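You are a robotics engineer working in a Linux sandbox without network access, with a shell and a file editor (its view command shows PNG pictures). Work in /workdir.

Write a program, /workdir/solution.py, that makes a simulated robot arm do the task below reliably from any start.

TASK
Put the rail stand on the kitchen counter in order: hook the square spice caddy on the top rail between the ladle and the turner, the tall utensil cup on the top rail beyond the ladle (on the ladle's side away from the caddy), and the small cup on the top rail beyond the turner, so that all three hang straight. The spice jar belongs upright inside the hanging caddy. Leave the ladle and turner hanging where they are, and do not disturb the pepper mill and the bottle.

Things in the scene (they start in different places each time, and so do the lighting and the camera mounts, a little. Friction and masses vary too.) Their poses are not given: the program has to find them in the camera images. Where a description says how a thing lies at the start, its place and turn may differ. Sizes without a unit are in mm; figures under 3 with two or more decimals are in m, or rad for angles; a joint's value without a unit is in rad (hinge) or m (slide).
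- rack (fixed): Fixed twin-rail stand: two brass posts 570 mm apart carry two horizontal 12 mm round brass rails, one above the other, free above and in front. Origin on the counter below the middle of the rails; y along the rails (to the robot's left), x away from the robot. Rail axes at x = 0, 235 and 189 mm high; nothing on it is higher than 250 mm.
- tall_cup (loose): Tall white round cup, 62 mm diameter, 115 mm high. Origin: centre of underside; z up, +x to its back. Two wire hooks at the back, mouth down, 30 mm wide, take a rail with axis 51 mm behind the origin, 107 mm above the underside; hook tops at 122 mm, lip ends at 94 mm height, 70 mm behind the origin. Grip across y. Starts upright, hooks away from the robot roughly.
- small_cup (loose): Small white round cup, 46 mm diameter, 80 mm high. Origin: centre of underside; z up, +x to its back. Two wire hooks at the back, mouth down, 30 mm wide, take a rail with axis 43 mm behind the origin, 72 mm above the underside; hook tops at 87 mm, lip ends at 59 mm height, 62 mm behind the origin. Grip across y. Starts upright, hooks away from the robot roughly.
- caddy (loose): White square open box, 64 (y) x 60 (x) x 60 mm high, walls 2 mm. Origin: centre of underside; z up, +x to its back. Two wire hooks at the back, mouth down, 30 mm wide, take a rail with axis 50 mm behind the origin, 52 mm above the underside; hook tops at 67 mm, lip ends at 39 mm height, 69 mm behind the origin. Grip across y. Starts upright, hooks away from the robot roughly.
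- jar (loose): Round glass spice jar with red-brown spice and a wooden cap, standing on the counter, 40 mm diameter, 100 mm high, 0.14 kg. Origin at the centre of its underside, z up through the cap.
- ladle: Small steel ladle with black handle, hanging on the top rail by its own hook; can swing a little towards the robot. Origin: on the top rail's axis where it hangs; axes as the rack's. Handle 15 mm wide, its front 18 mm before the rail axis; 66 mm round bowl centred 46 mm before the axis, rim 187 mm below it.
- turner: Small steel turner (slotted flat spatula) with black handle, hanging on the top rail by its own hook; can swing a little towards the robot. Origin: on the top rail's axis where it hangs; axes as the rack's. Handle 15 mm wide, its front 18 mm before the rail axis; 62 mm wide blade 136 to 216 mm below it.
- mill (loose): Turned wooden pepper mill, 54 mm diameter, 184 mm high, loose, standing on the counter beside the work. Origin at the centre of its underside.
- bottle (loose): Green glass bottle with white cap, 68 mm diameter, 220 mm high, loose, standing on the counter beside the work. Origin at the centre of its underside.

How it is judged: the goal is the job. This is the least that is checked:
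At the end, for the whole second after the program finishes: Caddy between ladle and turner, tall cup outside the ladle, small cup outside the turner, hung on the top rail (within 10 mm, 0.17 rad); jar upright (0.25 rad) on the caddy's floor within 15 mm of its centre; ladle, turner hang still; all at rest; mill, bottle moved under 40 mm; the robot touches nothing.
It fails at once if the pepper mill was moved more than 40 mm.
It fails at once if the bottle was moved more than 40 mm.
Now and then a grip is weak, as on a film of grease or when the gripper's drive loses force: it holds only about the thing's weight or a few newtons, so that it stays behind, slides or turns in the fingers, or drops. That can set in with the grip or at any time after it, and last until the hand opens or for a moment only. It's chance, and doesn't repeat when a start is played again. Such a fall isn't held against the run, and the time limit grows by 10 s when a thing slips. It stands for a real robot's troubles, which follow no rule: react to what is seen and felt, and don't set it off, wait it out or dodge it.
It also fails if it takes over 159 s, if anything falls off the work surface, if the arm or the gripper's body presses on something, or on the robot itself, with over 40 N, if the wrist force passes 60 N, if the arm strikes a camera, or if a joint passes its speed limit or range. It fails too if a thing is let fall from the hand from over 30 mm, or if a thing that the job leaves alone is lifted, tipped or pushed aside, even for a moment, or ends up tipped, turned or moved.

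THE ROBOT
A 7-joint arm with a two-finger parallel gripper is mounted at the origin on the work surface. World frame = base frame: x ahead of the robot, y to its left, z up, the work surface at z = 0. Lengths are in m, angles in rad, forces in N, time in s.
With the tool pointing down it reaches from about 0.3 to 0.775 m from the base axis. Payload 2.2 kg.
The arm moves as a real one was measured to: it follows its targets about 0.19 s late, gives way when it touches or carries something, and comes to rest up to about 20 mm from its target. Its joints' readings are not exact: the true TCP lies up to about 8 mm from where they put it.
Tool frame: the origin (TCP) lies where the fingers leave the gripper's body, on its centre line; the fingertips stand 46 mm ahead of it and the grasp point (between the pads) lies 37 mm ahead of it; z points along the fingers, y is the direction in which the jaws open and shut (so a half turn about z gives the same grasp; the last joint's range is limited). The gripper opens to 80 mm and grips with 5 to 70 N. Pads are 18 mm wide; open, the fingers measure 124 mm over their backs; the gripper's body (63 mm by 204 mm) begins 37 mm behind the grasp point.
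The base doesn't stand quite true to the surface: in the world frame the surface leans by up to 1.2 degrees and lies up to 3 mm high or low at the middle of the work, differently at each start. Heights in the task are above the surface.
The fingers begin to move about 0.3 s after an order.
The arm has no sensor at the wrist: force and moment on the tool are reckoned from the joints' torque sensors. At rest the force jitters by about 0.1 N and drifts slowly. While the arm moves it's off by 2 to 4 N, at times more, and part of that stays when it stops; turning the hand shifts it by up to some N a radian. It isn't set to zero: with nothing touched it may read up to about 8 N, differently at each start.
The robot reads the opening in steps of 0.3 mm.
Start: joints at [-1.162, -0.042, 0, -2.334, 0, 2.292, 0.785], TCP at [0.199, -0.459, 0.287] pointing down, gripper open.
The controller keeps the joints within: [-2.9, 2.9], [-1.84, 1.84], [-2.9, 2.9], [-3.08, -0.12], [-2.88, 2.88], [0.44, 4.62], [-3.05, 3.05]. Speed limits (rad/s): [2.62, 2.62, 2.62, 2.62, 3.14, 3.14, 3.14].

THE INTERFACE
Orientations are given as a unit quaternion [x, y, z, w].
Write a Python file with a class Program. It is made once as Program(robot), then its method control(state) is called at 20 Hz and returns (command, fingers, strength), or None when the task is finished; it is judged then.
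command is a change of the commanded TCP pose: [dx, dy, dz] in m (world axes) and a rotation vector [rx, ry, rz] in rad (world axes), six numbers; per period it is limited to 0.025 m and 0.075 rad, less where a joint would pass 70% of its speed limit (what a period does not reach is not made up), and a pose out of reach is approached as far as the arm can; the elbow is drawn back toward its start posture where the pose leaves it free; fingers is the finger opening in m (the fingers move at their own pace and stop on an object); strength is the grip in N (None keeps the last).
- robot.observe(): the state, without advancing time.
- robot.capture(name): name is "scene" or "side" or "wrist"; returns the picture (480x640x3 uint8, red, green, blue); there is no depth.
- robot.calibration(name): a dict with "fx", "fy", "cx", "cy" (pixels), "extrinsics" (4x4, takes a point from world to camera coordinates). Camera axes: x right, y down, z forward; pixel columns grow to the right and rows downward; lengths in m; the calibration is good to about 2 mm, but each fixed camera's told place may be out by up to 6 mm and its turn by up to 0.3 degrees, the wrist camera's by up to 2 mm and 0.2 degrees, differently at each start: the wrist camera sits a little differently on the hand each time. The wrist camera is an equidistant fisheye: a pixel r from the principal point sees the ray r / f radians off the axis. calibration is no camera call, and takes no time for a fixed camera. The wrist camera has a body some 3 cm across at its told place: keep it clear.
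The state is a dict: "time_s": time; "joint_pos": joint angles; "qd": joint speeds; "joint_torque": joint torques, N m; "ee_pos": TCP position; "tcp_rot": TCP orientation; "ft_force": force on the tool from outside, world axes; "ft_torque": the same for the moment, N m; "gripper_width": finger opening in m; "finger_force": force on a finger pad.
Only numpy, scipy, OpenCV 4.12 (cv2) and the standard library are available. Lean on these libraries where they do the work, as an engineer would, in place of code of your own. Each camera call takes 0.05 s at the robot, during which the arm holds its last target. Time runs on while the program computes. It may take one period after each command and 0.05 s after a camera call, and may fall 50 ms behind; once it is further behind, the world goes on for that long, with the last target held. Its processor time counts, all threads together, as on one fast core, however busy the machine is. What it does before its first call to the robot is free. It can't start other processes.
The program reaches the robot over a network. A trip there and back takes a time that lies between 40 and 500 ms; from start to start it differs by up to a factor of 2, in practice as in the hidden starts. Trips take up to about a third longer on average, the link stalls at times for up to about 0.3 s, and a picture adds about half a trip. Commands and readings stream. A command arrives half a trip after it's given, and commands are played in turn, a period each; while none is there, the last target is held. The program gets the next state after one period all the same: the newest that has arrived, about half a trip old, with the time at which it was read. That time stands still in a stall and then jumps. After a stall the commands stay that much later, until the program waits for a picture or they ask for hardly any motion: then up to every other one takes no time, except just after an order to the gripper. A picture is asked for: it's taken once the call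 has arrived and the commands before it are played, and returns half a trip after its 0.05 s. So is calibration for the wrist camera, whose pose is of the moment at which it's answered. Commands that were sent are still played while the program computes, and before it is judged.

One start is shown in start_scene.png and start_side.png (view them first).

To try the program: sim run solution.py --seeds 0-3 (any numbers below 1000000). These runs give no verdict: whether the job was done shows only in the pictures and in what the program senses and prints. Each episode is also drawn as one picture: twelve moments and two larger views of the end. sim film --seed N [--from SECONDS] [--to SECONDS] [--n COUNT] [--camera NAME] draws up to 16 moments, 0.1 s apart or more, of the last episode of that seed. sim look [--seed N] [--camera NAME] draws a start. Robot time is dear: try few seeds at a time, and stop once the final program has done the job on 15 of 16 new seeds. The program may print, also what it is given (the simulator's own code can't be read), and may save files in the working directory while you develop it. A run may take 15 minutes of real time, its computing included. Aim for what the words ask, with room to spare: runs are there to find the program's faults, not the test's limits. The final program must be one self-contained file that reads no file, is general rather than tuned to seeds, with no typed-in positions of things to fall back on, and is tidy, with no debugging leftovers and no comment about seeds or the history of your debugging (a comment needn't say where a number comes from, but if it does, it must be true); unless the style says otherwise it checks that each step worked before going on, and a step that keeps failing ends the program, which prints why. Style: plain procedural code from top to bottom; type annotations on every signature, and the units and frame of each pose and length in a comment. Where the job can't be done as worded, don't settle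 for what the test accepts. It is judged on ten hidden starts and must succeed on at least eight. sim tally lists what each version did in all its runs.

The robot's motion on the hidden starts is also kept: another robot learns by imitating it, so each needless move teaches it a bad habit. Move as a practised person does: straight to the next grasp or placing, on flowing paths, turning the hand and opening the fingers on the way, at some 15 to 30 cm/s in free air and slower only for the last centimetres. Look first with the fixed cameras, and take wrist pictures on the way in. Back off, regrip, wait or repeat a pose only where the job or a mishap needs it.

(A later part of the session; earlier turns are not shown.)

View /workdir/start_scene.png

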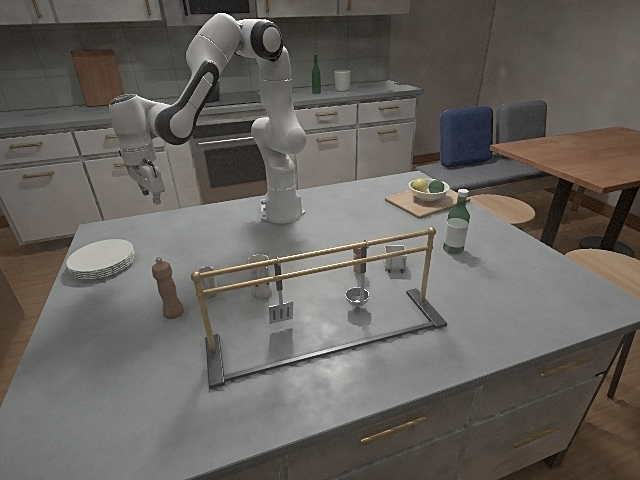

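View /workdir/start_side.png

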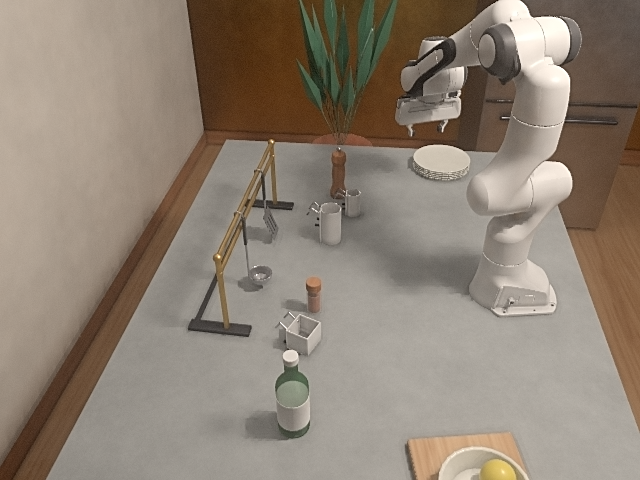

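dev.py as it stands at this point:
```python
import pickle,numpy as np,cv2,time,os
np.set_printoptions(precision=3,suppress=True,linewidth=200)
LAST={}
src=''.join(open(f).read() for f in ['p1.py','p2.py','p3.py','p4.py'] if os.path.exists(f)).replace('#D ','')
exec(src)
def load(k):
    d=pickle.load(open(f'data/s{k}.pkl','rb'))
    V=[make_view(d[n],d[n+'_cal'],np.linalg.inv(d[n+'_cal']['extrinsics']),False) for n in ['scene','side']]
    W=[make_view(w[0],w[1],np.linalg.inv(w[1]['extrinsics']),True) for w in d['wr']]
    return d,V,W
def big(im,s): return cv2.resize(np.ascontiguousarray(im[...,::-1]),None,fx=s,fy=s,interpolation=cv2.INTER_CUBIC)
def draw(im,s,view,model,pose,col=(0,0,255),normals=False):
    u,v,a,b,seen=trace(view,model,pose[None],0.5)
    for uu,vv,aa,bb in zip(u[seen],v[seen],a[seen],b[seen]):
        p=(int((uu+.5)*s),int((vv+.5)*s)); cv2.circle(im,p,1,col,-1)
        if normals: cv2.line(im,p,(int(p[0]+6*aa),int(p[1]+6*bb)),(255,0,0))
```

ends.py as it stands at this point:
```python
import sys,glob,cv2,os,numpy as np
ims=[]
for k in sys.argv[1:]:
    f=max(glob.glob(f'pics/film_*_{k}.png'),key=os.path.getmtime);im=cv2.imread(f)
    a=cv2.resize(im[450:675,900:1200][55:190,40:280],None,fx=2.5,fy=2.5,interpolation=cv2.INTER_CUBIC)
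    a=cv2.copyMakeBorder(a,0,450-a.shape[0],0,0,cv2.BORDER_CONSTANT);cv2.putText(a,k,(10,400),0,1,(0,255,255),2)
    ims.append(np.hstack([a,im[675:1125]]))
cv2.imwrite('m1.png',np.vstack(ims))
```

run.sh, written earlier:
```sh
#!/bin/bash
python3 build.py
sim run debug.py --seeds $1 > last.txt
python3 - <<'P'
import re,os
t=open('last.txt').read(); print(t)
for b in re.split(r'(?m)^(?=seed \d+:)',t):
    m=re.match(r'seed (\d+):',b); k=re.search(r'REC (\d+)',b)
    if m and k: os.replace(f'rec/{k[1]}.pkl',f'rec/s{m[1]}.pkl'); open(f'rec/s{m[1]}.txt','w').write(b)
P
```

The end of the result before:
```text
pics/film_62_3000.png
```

```bash
cd /workdir && sim film --seed 3000 --from 29 --to 44 --n 16 --camera side; cp pics/part_0_3000.png m2.png;  sim film --seed 3000 --from 29 --to 44 --n 16 --camera wrist; ls -t pics | head -3; ./run.sh 3000 | grep -v "REC\|printed"
```

```text
picture: /workdir/pics/part_1_3000.png
picture: /workdir/pics/part_2_3000.png
part_2_3000.png
part_1_3000.png
film_62_3003.png
seed 3000: ran (55.07 s, 3.13 s of it while the program computed)
  peaks (forces smoothed over 0.04 s; joint_speed as a share of its limit): {'wrist_N': 4.97, 'joint_speed': 0.37}
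      look tall_cup 5.1 0.73 [ -3.53 -10.6    0.78] [ 519. -370.    1.] -0.96 -0.92
          grasp [ 0.    0.    0.13 -0.39  0.    0.  ] 0.062 True 0.032
          in 6.32 miss [-1.06  2.25  2.88] dF [0.64 0.95 0.31]
          gripped 7.05 0.061 40 [ 0.05  0.75 -0.87]
          carry [795.  12.  18. 690.]
      hang tall_cup 11.4 held 0.61 [ -4.9   1.8   0.7 -87.5  -9.2] rail 0.82 [10.51 -2.14 -2.2 ] -2.2 y 0.19 ff 40
          in 12.96 miss [-1.23 -0.29  4.47] dF [-2.44 -1.48  1.23]
      look small_cup 16.1 0.77 [ 2.05  9.71 -9.07] [350. 285.  -9.] -0.06 0.01
      check ['tall_cup'] [0.23]
          in 17.6 miss [-0.15 -2.49  5.16] dF [-3.06 -1.56 -0.21]
          gripped 18.34 0.0458 40 [ 1.74 -0.28  0.65]
          held scores [0.6, 0.54, 0.38]
      hang small_cup 21.8 held 0.6 [ -0.5  -1.    2.4   1.5 -26.9] rail 0.68 [-8.01 -1.34  2.91] 0.7 y -0.19 ff 40
          in 22.93 miss [-3.02  2.88  2.43] dF [-0.43 -0.35  1.89]
      look caddy 27.7 0.67 [4.81 7.17 1.78] [486. -15.   2.] 0.13 0.2
          grasp [0.   0.   0.07 3.14 0.   0.  ] 0.064 False 0.017
      check ['small_cup'] [0.25]
          in 29.38 miss [-2.32  0.11  4.25] dF [ 0.66 -1.62  0.49]
          gripped 30.01 0.0638 40 [0.82 0.03 0.43]
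          set down 30.01 [ 0.46 -0.01  0.  ] [100.  17.   0. 321.] 39.92642641067505
          in 31.77 miss [-2.59  0.6   5.34] dF [ 0.37  0.37 -1.53]
      look caddy 36.3 0.7 [-4.19 -1.62 -5.37] [452. -17.  -4.] 0.2 0.18
          in 37.82 miss [-4.86  0.9  -1.5 ] dF [ 0.77 -0.69 -0.17]
          gripped 38.27 0.0638 40 [-0.79  0.7   0.32]
      hang caddy 40.4 held 0.61 [  1.1  -0.4   3.3 -17.7  -7.6] rail 0.82 [ 2.31  0.52 -2.41] -1.7 y -0.0 ff 40
          in 41.66 miss [-2.69  1.1   5.69] dF [ 2.03 -0.01  2.77]
      look jar 44.7 0.62 [ 3.49  9.71 -3.84] [420. 166.  -4.] 0.0 0.0
          grasp [ 0.    0.    0.12 -0.39  0.    0.  ] 0.04 True 0.018
      check ['caddy'] [0.29]
          in 46.31 miss [-1.07 -2.28  4.5 ] dF [ 2.01  0.9  -0.2 ]
          gripped 47.1 0.039 40 [ 1.36 -0.66  0.61]
          held scores [0.47, 0.53, 0.31]
      jar 49.8 held 0.47 [-3.2 -0.2 -5.7 -0.   0. ] caddy 0.56 [-2.66 -2.08  4.46] ff 40
          in 51.32 miss [1.52 0.56 5.12] dF [0.74 0.75 1.79]
      check ['tall_cup', 'small_cup', 'caddy', 'jar'] [0.27 0.27 0.24 0.26]
    all three hang on the rail, and the jar stands in the caddy
seed 3000 drawn, picture: /workdir/pics/film_63_3000.png
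1 run

cp: cannot stat 'pics/part_0_3000.png': No such file or directory
```

View /workdir/pics/part_1_3000.png

View /workdir/pics/part_2_3000.png

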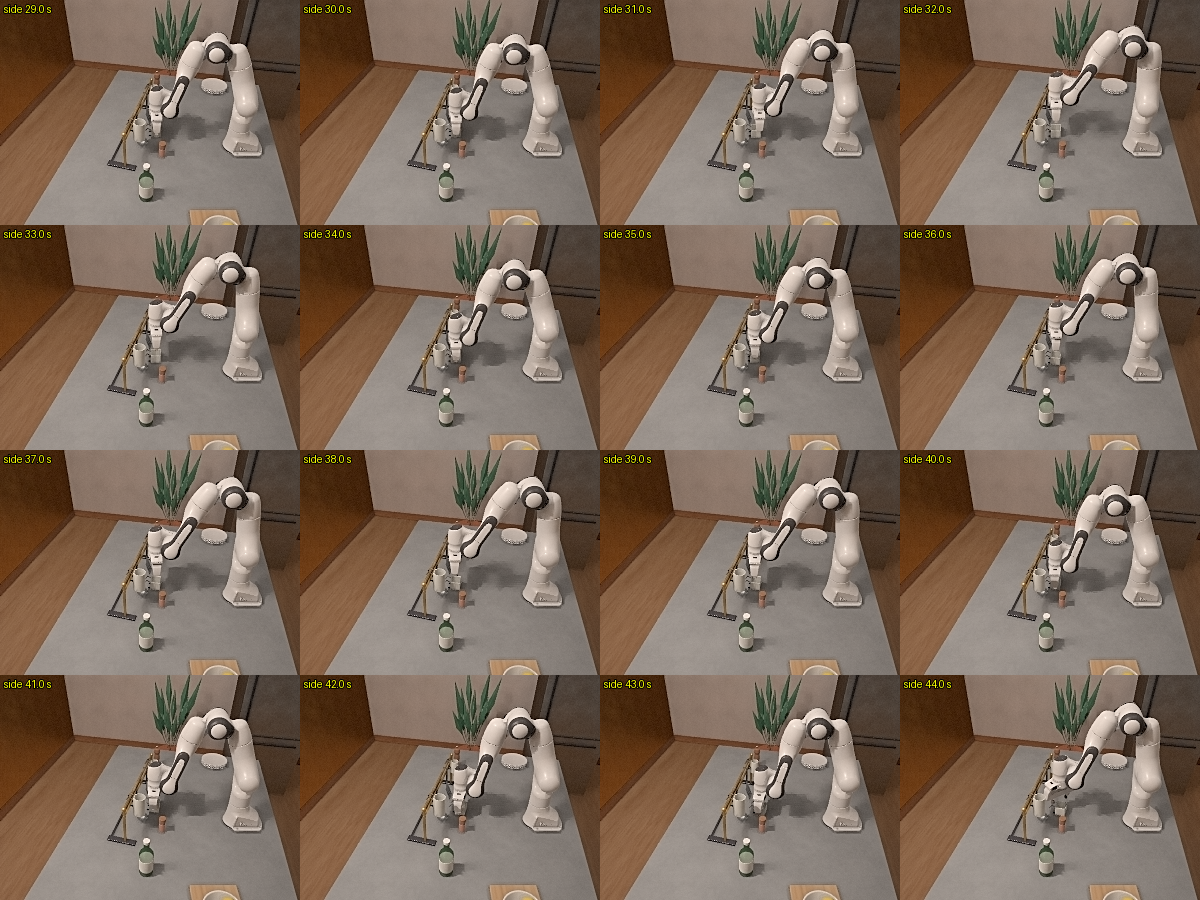

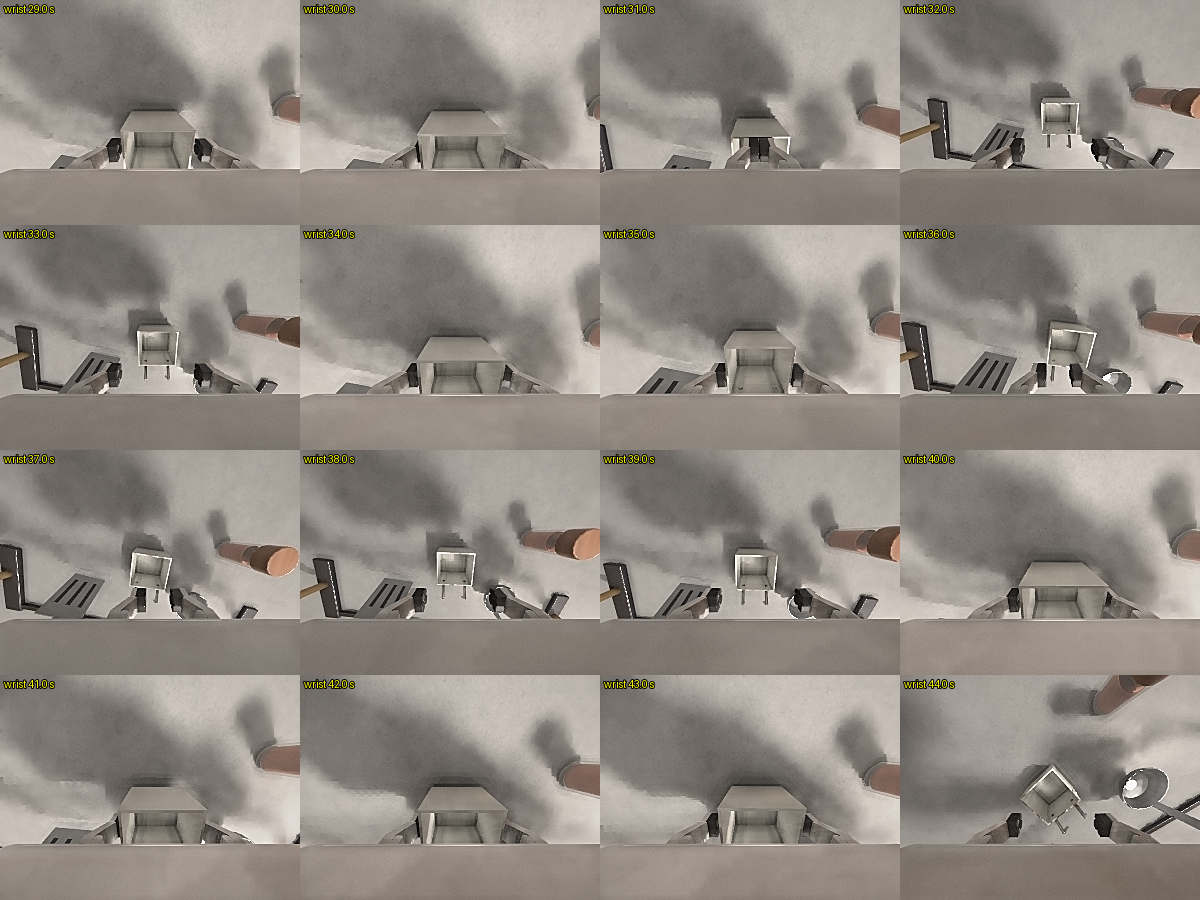

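```bash
cd /workdir && export OMP_NUM_THREADS=1 && cat > clr.py <<'E'
from dev import *
import sys
R=pickle.load(open(f'rec/s{sys.argv[1]}.pkl','rb'));name=sys.argv[2];t0,t1=map(float,sys.argv[3:5])
class Rb:
    def calibration(s,n): return R[n]
    def capture(s,n): return next(p[1] for p in R['pics'] if p[0]==n)
class A: robot=Rb()
w=survey(A)
p=next(s[3] for s in R['show'] if s[2]==name)
sh=pose_at(*(p-w.things[name])[:2,3]);w.rack=sh@w.rack;w.things={k:sh@v for k,v in w.things.items()};w.things[name]=p
print(w.rack[:2,3],{k:v[:2,3] for k,v in w.things.items()})
G=None
for st,wa,s,f in R['log'][::3]:
    if t0<st['time_s']<t1:
        h=hand_pose(st)
        if G is None: G=np.linalg.inv(h)@p
        C={'rack':rack_cloud(w),**{k:thing_cloud(k,v) for k,v in w.things.items() if k!=name}}
        print(round(st['time_s'],2),hand_vector(h),{k:(round(clearance(hand_solid(.062),h[None],c)[0]*1000),round(clearance(thing_solid(name),(h@G)[None],c)[0]*1000)) for k,c in C.items() if k in('rack','mill','bottle')})
E
python3 clr.py 3000 tall_cup 7 11.4
```

```text
[ 0.577 -0.001] {'bottle': array([0.449, 0.442]), 'mill': array([ 0.564, -0.516]), 'tall_cup': array([ 0.519, -0.37 ]), 'jar': array([0.417, 0.156]), 'small_cup': array([0.348, 0.275]), 'caddy': array([ 0.481, -0.022])}
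7.05 [ 0.519 -0.369  0.13  -1.33  -0.004 -0.007] {'rack': (30, 50), 'bottle': (50, 50), 'mill': (48, 50)}
7.22 [ 0.519 -0.369  0.13  -1.329 -0.005 -0.009] {'rack': (30, 50), 'bottle': (50, 50), 'mill': (48, 50)}
7.34 [ 0.52  -0.369  0.13  -1.327 -0.007 -0.009] {'rack': (30, 50), 'bottle': (50, 50), 'mill': (48, 50)}
7.51 [ 0.52  -0.37   0.13  -1.326 -0.009 -0.01 ] {'rack': (30, 50), 'bottle': (50, 50), 'mill': (47, 50)}
7.67 [ 0.522 -0.372  0.136 -1.325 -0.017 -0.005] {'rack': (31, 50), 'bottle': (50, 50), 'mill': (45, 50)}
7.82 [ 0.523 -0.373  0.159 -1.324 -0.022 -0.004] {'rack': (32, 50), 'bottle': (50, 50), 'mill': (49, 50)}
7.96 [ 0.523 -0.372  0.197 -1.32  -0.025 -0.004] {'rack': (36, 50), 'bottle': (50, 50), 'mill': (50, 50)}
8.1 [ 0.522 -0.365  0.238 -1.312 -0.028 -0.004] {'rack': (30, 49), 'bottle': (50, 50), 'mill': (50, 50)}
8.26 [ 0.517 -0.352  0.277 -1.295 -0.029 -0.006] {'rack': (30, 39), 'bottle': (50, 50), 'mill': (50, 50)}
8.39 [ 0.511 -0.335  0.305 -1.274 -0.027 -0.008] {'rack': (20, 29), 'bottle': (50, 50), 'mill': (50, 50)}
8.55 [ 0.505 -0.309  0.334 -1.239 -0.025 -0.009] {'rack': (38, 20), 'bottle': (50, 50), 'mill': (50, 50)}
8.71 [ 0.499 -0.278  0.358 -1.195 -0.022 -0.01 ] {'rack': (50, 23), 'bottle': (50, 50), 'mill': (50, 50)}
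8.87 [ 0.494 -0.243  0.375 -1.144 -0.02  -0.01 ] {'rack': (50, 34), 'bottle': (50, 50), 'mill': (50, 50)}
9.02 [ 0.489 -0.208  0.387 -1.092 -0.019 -0.011] {'rack': (50, 45), 'bottle': (50, 50), 'mill': (50, 50)}
9.15 [ 0.485 -0.177  0.394 -1.045 -0.018 -0.012] {'rack': (50, 50), 'bottle': (50, 50), 'mill': (50, 50)}
9.32 [ 0.481 -0.137  0.4   -0.983 -0.017 -0.012] {'rack': (50, 50), 'bottle': (50, 50), 'mill': (50, 50)}
9.47 [ 0.477 -0.101  0.404 -0.925 -0.017 -0.012] {'rack': (50, 50), 'bottle': (50, 50), 'mill': (50, 50)}
9.61 [ 0.473 -0.068  0.405 -0.867 -0.016 -0.012] {'rack': (50, 50), 'bottle': (50, 50), 'mill': (50, 50)}
9.75 [ 0.47  -0.034  0.405 -0.807 -0.016 -0.012] {'rack': (50, 50), 'bottle': (50, 50), 'mill': (50, 50)}
9.88 [ 0.467 -0.003  0.403 -0.748 -0.013 -0.013] {'rack': (50, 50), 'bottle': (50, 50), 'mill': (50, 50)}
10.04 [ 0.464  0.034  0.4   -0.679 -0.008 -0.017] {'rack': (50, 50), 'bottle': (50, 50), 'mill': (50, 50)}
10.19 [ 0.459  0.068  0.396 -0.621 -0.005 -0.023] {'rack': (50, 50), 'bottle': (50, 50), 'mill': (50, 50)}
10.36 [ 0.456  0.105  0.388 -0.563 -0.011 -0.022] {'rack': (50, 50), 'bottle': (50, 50), 'mill': (50, 50)}
10.51 [ 0.457  0.137  0.373 -0.518 -0.01  -0.015] {'rack': (50, 50), 'bottle': (50, 50), 'mill': (50, 50)}
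10.65 [ 0.462  0.162  0.352 -0.483 -0.009 -0.009] {'rack': (50, 50), 'bottle': (50, 50), 'mill': (50, 50)}
10.81 [ 0.473  0.18   0.324 -0.459 -0.009 -0.012] {'rack': (50, 50), 'bottle': (50, 50), 'mill': (50, 50)}
10.96 [ 0.489  0.186  0.307 -0.452 -0.001 -0.013] {'rack': (50, 40), 'bottle': (50, 50), 'mill': (50, 50)}
```

```bash
cd /workdir && md5sum solution.py && sim run solution.py --seeds 3004-3007 | tee fin3.txt | grep -v drawn; python3 ends.py 3004 3005 3006 3007
```

View /workdir/m1.png

```text
813f95758c968991cf01599641a62a54  solution.py
seed 3004: ran (42.48 s, 2.97 s of it while the program computed)
  peaks (forces smoothed over 0.04 s; joint_speed as a share of its limit): {'wrist_N': 7.36, 'joint_speed': 0.41}
  printed:
    all three hang on the rail, and the jar stands in the caddy
seed 3005: ran (43.97 s, 3.05 s of it while the program computed)
  peaks (forces smoothed over 0.04 s; joint_speed as a share of its limit): {'wrist_N': 7.51, 'joint_speed': 0.45}
  printed:
    the grip on the tall_cup is not to be trusted: setting it down
    all three hang on the rail, and the jar stands in the caddy
seed 3006: ran (46.13 s, 3.21 s of it while the program computed)
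  peaks (forces smoothed over 0.04 s; joint_speed as a share of its limit): {'wrist_N': 8.51, 'joint_speed': 0.45}
  printed:
    the grip on the caddy is not to be trusted: setting it down
    the grip on the tall_cup is not to be trusted: setting it down
    all three hang on the rail, and the jar stands in the caddy
seed 3007: ran (41.03 s, 2.96 s of it while the program computed)
  peaks (forces smoothed over 0.04 s; joint_speed as a share of its limit): {'wrist_N': 7.01, 'joint_speed': 0.39}
  printed:
    all three hang on the rail, and the jar stands in the caddy
4 run
```

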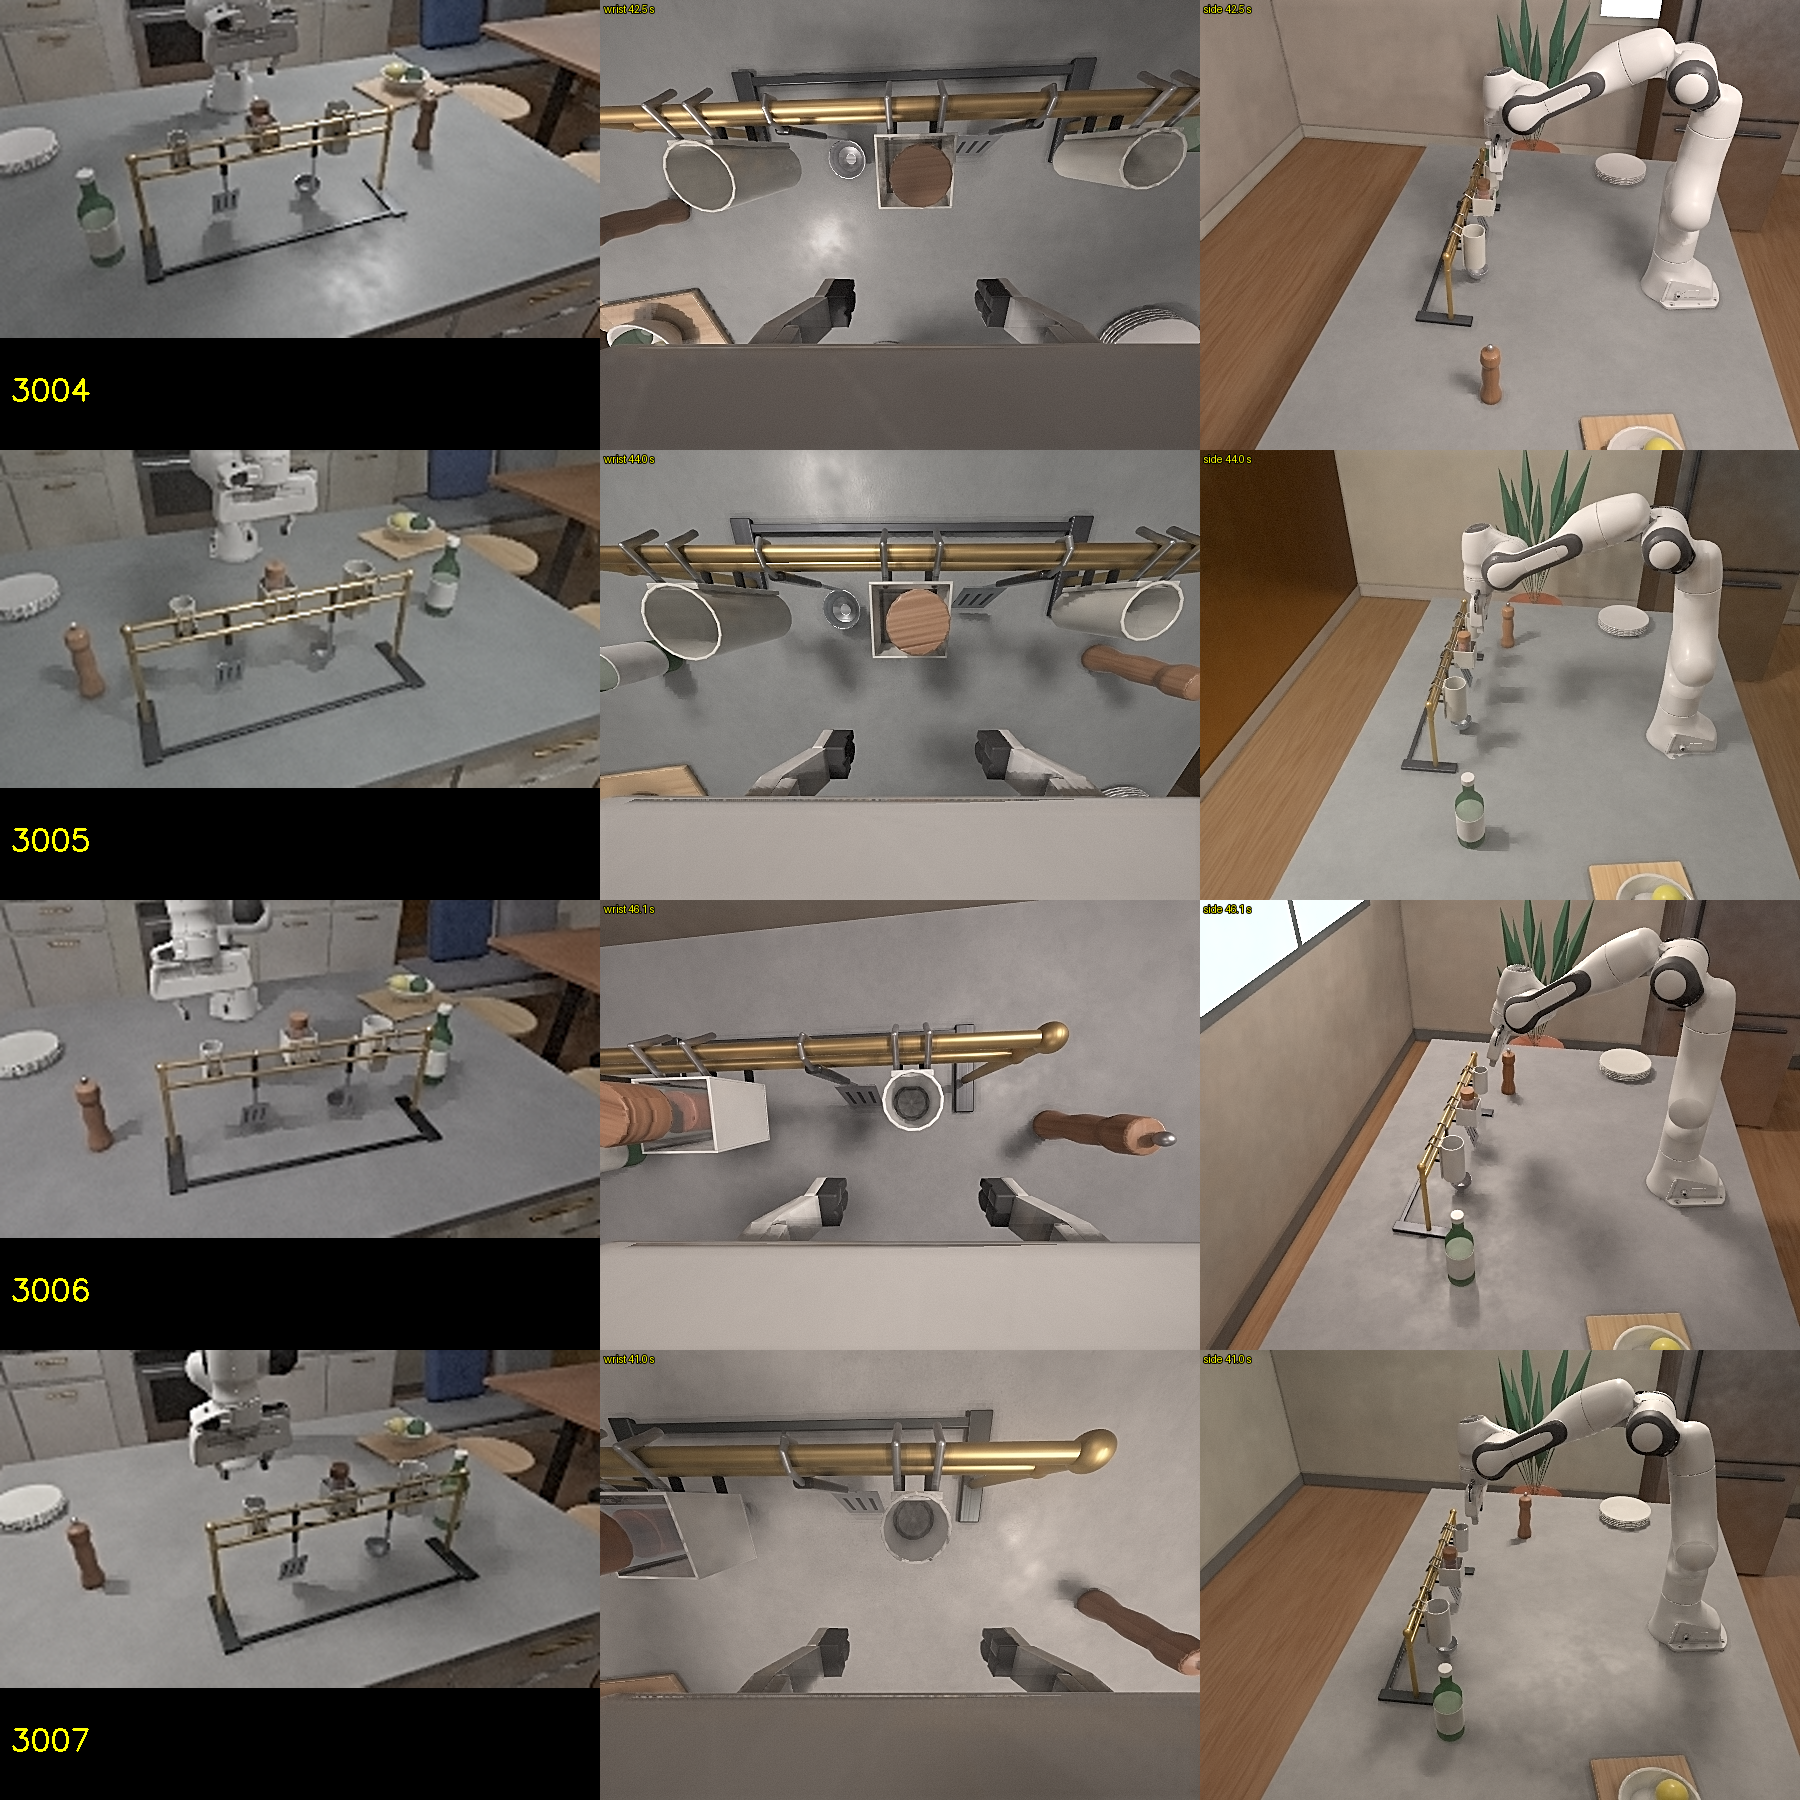

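```bash
cd /workdir && sim run solution.py --seeds 3008-3011 | tee fin4.txt | grep -v drawn; python3 ends.py 3008 3009 3010 3011
```

View /workdir/m1.png

```text
seed 3008: ran (43.6 s, 3.47 s of it while the program computed)
  peaks (forces smoothed over 0.04 s; joint_speed as a share of its limit): {'wrist_N': 7.78, 'joint_speed': 0.4}
  printed:
    all three hang on the rail, and the jar stands in the caddy
seed 3009: ran (44.4 s, 2.84 s of it while the program computed)
  peaks (forces smoothed over 0.04 s; joint_speed as a share of its limit): {'wrist_N': 9.79, 'joint_speed': 0.33}
  printed:
    the grip on the small_cup is not to be trusted: setting it down
    all three hang on the rail, and the jar stands in the caddy
seed 3010: ran (40.7 s, 2.75 s of it while the program computed)
  peaks (forces smoothed over 0.04 s; joint_speed as a share of its limit): {'wrist_N': 10.51, 'joint_speed': 0.45}
  printed:
    all three hang on the rail, and the jar stands in the caddy
seed 3011: ran (42.38 s, 3.19 s of it while the program computed)
  peaks (forces smoothed over 0.04 s; joint_speed as a share of its limit): {'wrist_N': 10.75, 'joint_speed': 0.43}
  printed:
    all three hang on the rail, and the jar stands in the caddy
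4 run
```

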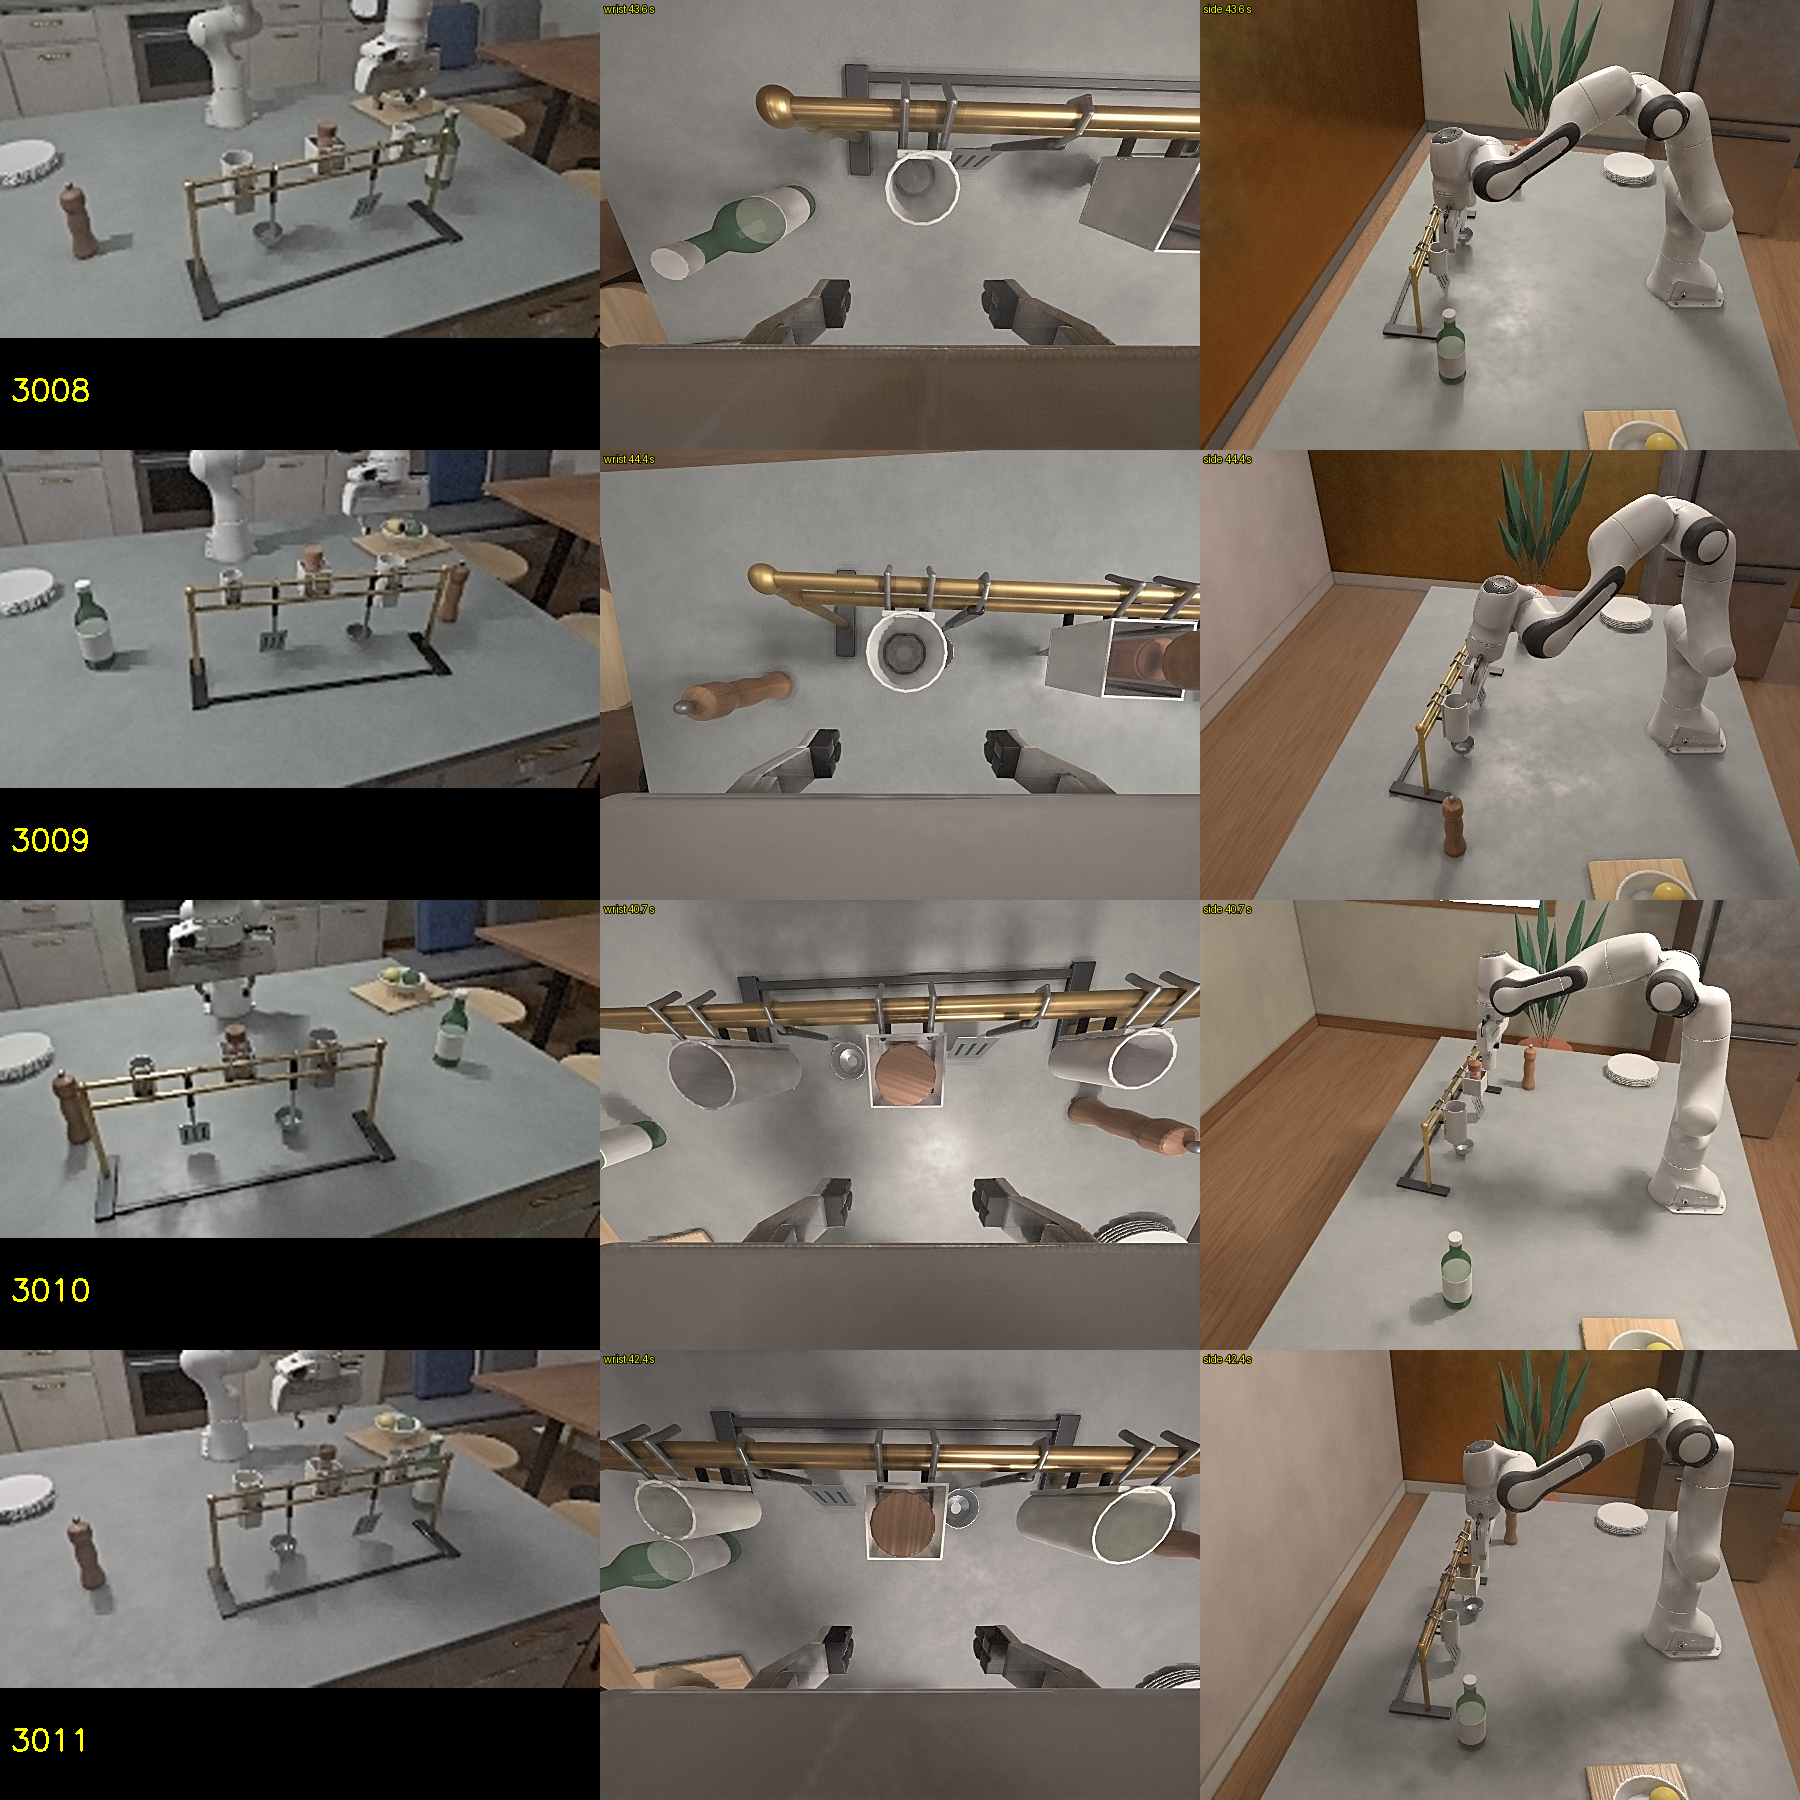

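```bash
cd /workdir && sim run solution.py --seeds 3012-3015 | tee fin5.txt | grep -v drawn; python3 ends.py 3012 3013 3014 3015
```

View /workdir/m1.png

```text
seed 3012: ran (24.67 s, 3.71 s of it while the program computed)
  peaks (forces smoothed over 0.04 s; joint_speed as a share of its limit): {'wrist_N': 4.03, 'joint_speed': 0.4}
  printed:
    the grip on the small_cup is not to be trusted: setting it down
    looking for the caddy
    stopped: the caddy is nowhere to be seen standing
seed 3013: ran (41.85 s, 3.7 s of it while the program computed)
  peaks (forces smoothed over 0.04 s; joint_speed as a share of its limit): {'wrist_N': 3.86, 'joint_speed': 0.39}
  printed:
    all three hang on the rail, and the jar stands in the caddy
seed 3014: ran (44.89 s, 3.17 s of it while the program computed)
  peaks (forces smoothed over 0.04 s; joint_speed as a share of its limit): {'wrist_N': 3.39, 'joint_speed': 0.5}
  printed:
    the grip on the small_cup is not to be trusted: setting it down
    all three hang on the rail, and the jar stands in the caddy
seed 3015: ran (21.57 s, 3.35 s of it while the program computed)
  peaks (forces smoothed over 0.04 s; joint_speed as a share of its limit): {'wrist_N': 21.16, 'joint_speed': 0.46}
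  printed:
    stopped: there is no room to grip the jar
4 run
```

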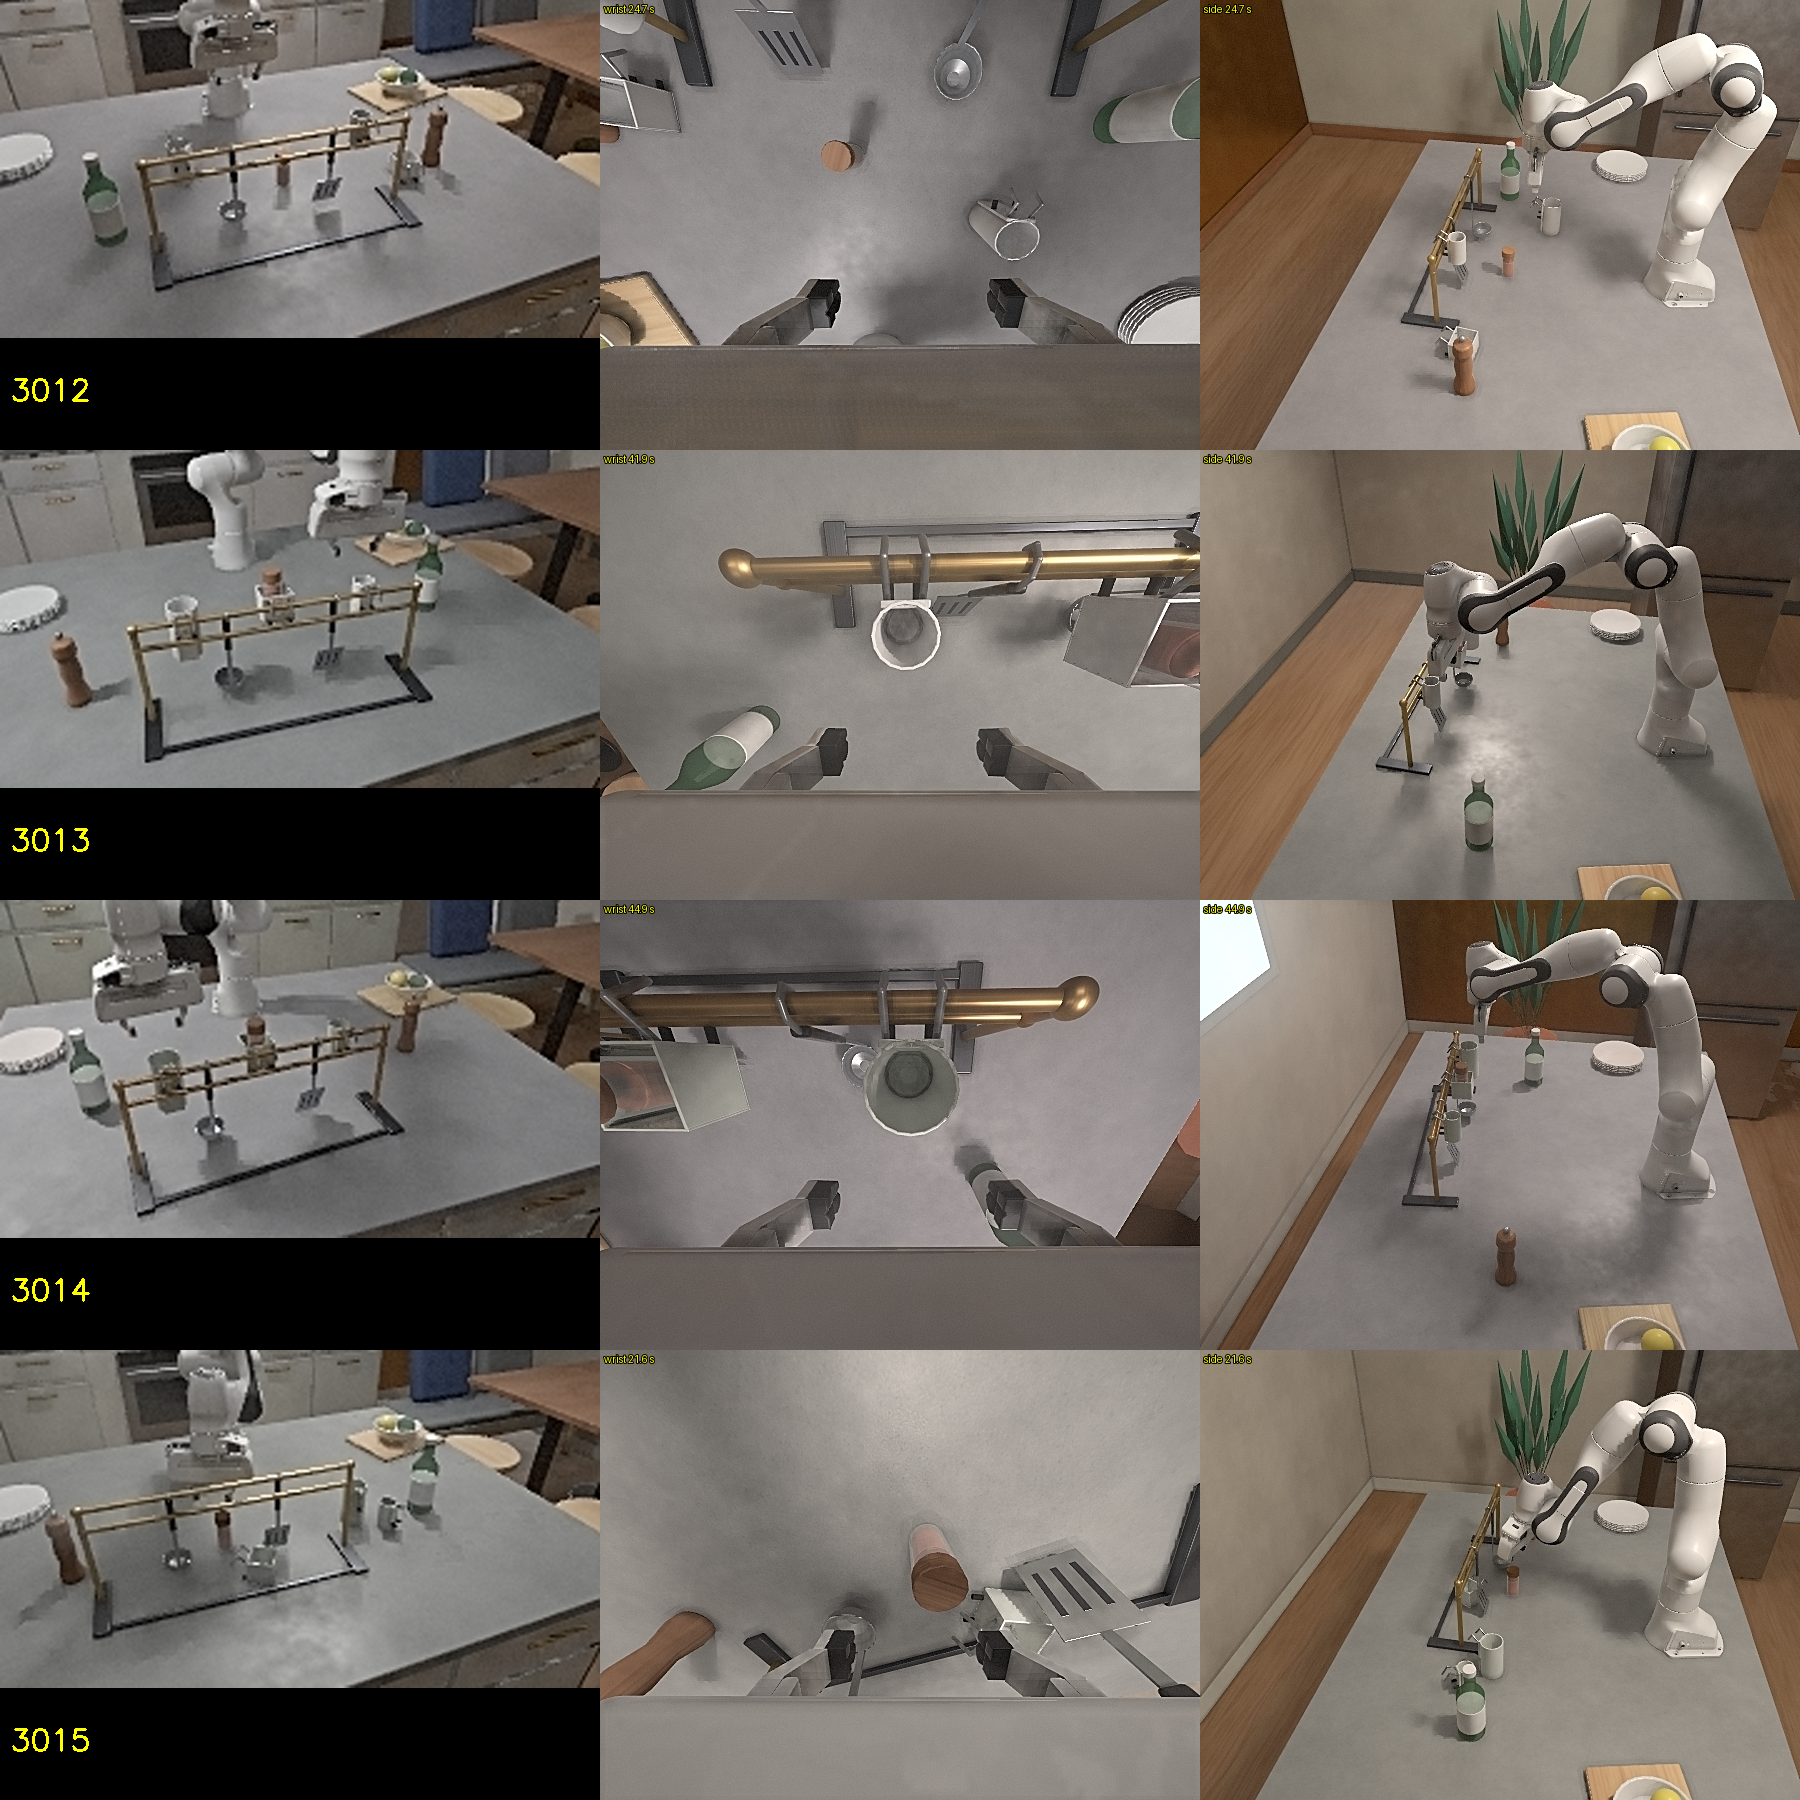

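```bash
cd /workdir && cp pics/film_*_3015.png m2.png && ./run.sh 3012,3015 | grep -v "REC\|printed"
```

View /workdir/m2.png

```text
seed 3012: ran (23.06 s, 3.97 s of it while the program computed)
  peaks (forces smoothed over 0.04 s; joint_speed as a share of its limit): {'wrist_N': 3.41, 'joint_speed': 0.39}
      look small_cup 6.7 0.67 [3.62 3.25 1.58] [480. -46.   2.] 0.54 0.39
          grasp [-0.01 -0.    0.1   0.39 -0.25  0.  ] 0.046 True 0.025
          in 8.3 miss [-4.96 -0.56  3.72] dF [ 0.57 -3.13  0.62]
          gripped 9.04 0.0448 40 [-0.63  0.55  0.76]
      hang small_cup 11.6 held 0.57 [ -0.4   1.6  -0.2 -20.5 -12.8] rail 0.76 [ 6.75  0.21 -0.51] -0.5 y 0.19 ff 40
          in 12.82 miss [-3.78 -1.21  2.79] dF [-0.14 -0.6  -0.  ]
      look caddy 17.0 0.09 [ 18.91 -14.34  -8.11] [ 613. -142.   -8.] -0.33 -0.33
      check ['small_cup'] [0.41]
    looking for the caddy
      search caddy 0.1566501854608456 [ 0.6   0.33 -0.  ]
    stopped: the caddy is nowhere to be seen standing
seed 3015: ran (16.63 s, 3.06 s of it while the program computed)
  peaks (forces smoothed over 0.04 s; joint_speed as a share of its limit): {'wrist_N': 25.72, 'joint_speed': 0.4}
      look caddy 5.5 0.72 [11.97 -5.02  1.04] [ 428. -213.    1.] -0.24 -0.29
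          grasp [0.   0.   0.07 0.   0.   0.  ] 0.064 True 0.016
          in 6.75 miss [-3.45 -0.32  4.82] dF [ 0.35  0.98 -2.13]
          gripped 7.44 0.0638 40 [-0.22 -1.21 -0.29]
          held scores [0.68, 0.62, 0.42]
      hang caddy 9.6 held 0.68 [-1.3 -1.  -1.7 21.9 -3.8] rail 0.79 [-4.24  0.18 -1.3 ] -1.3 y 0.0 ff 40
          in 10.73 miss [-2.81  0.38  4.59] dF [1.55 0.52 4.67]
          travel [240.  -8.   4. 321.]
      look jar 15.1 0.52 [2.85 4.28 0.71] [ 516. -158.    1.] 0.0 0.0
          grasp [-0.01  0.    0.12  2.75  0.25  0.  ] 0.04 False -0.019
    stopped: there is no room to grip the jar
seed 3012 drawn, picture: /workdir/pics/film_77_3012.png
seed 3015 drawn, picture: /workdir/pics/film_77_3015.png
2 run
```

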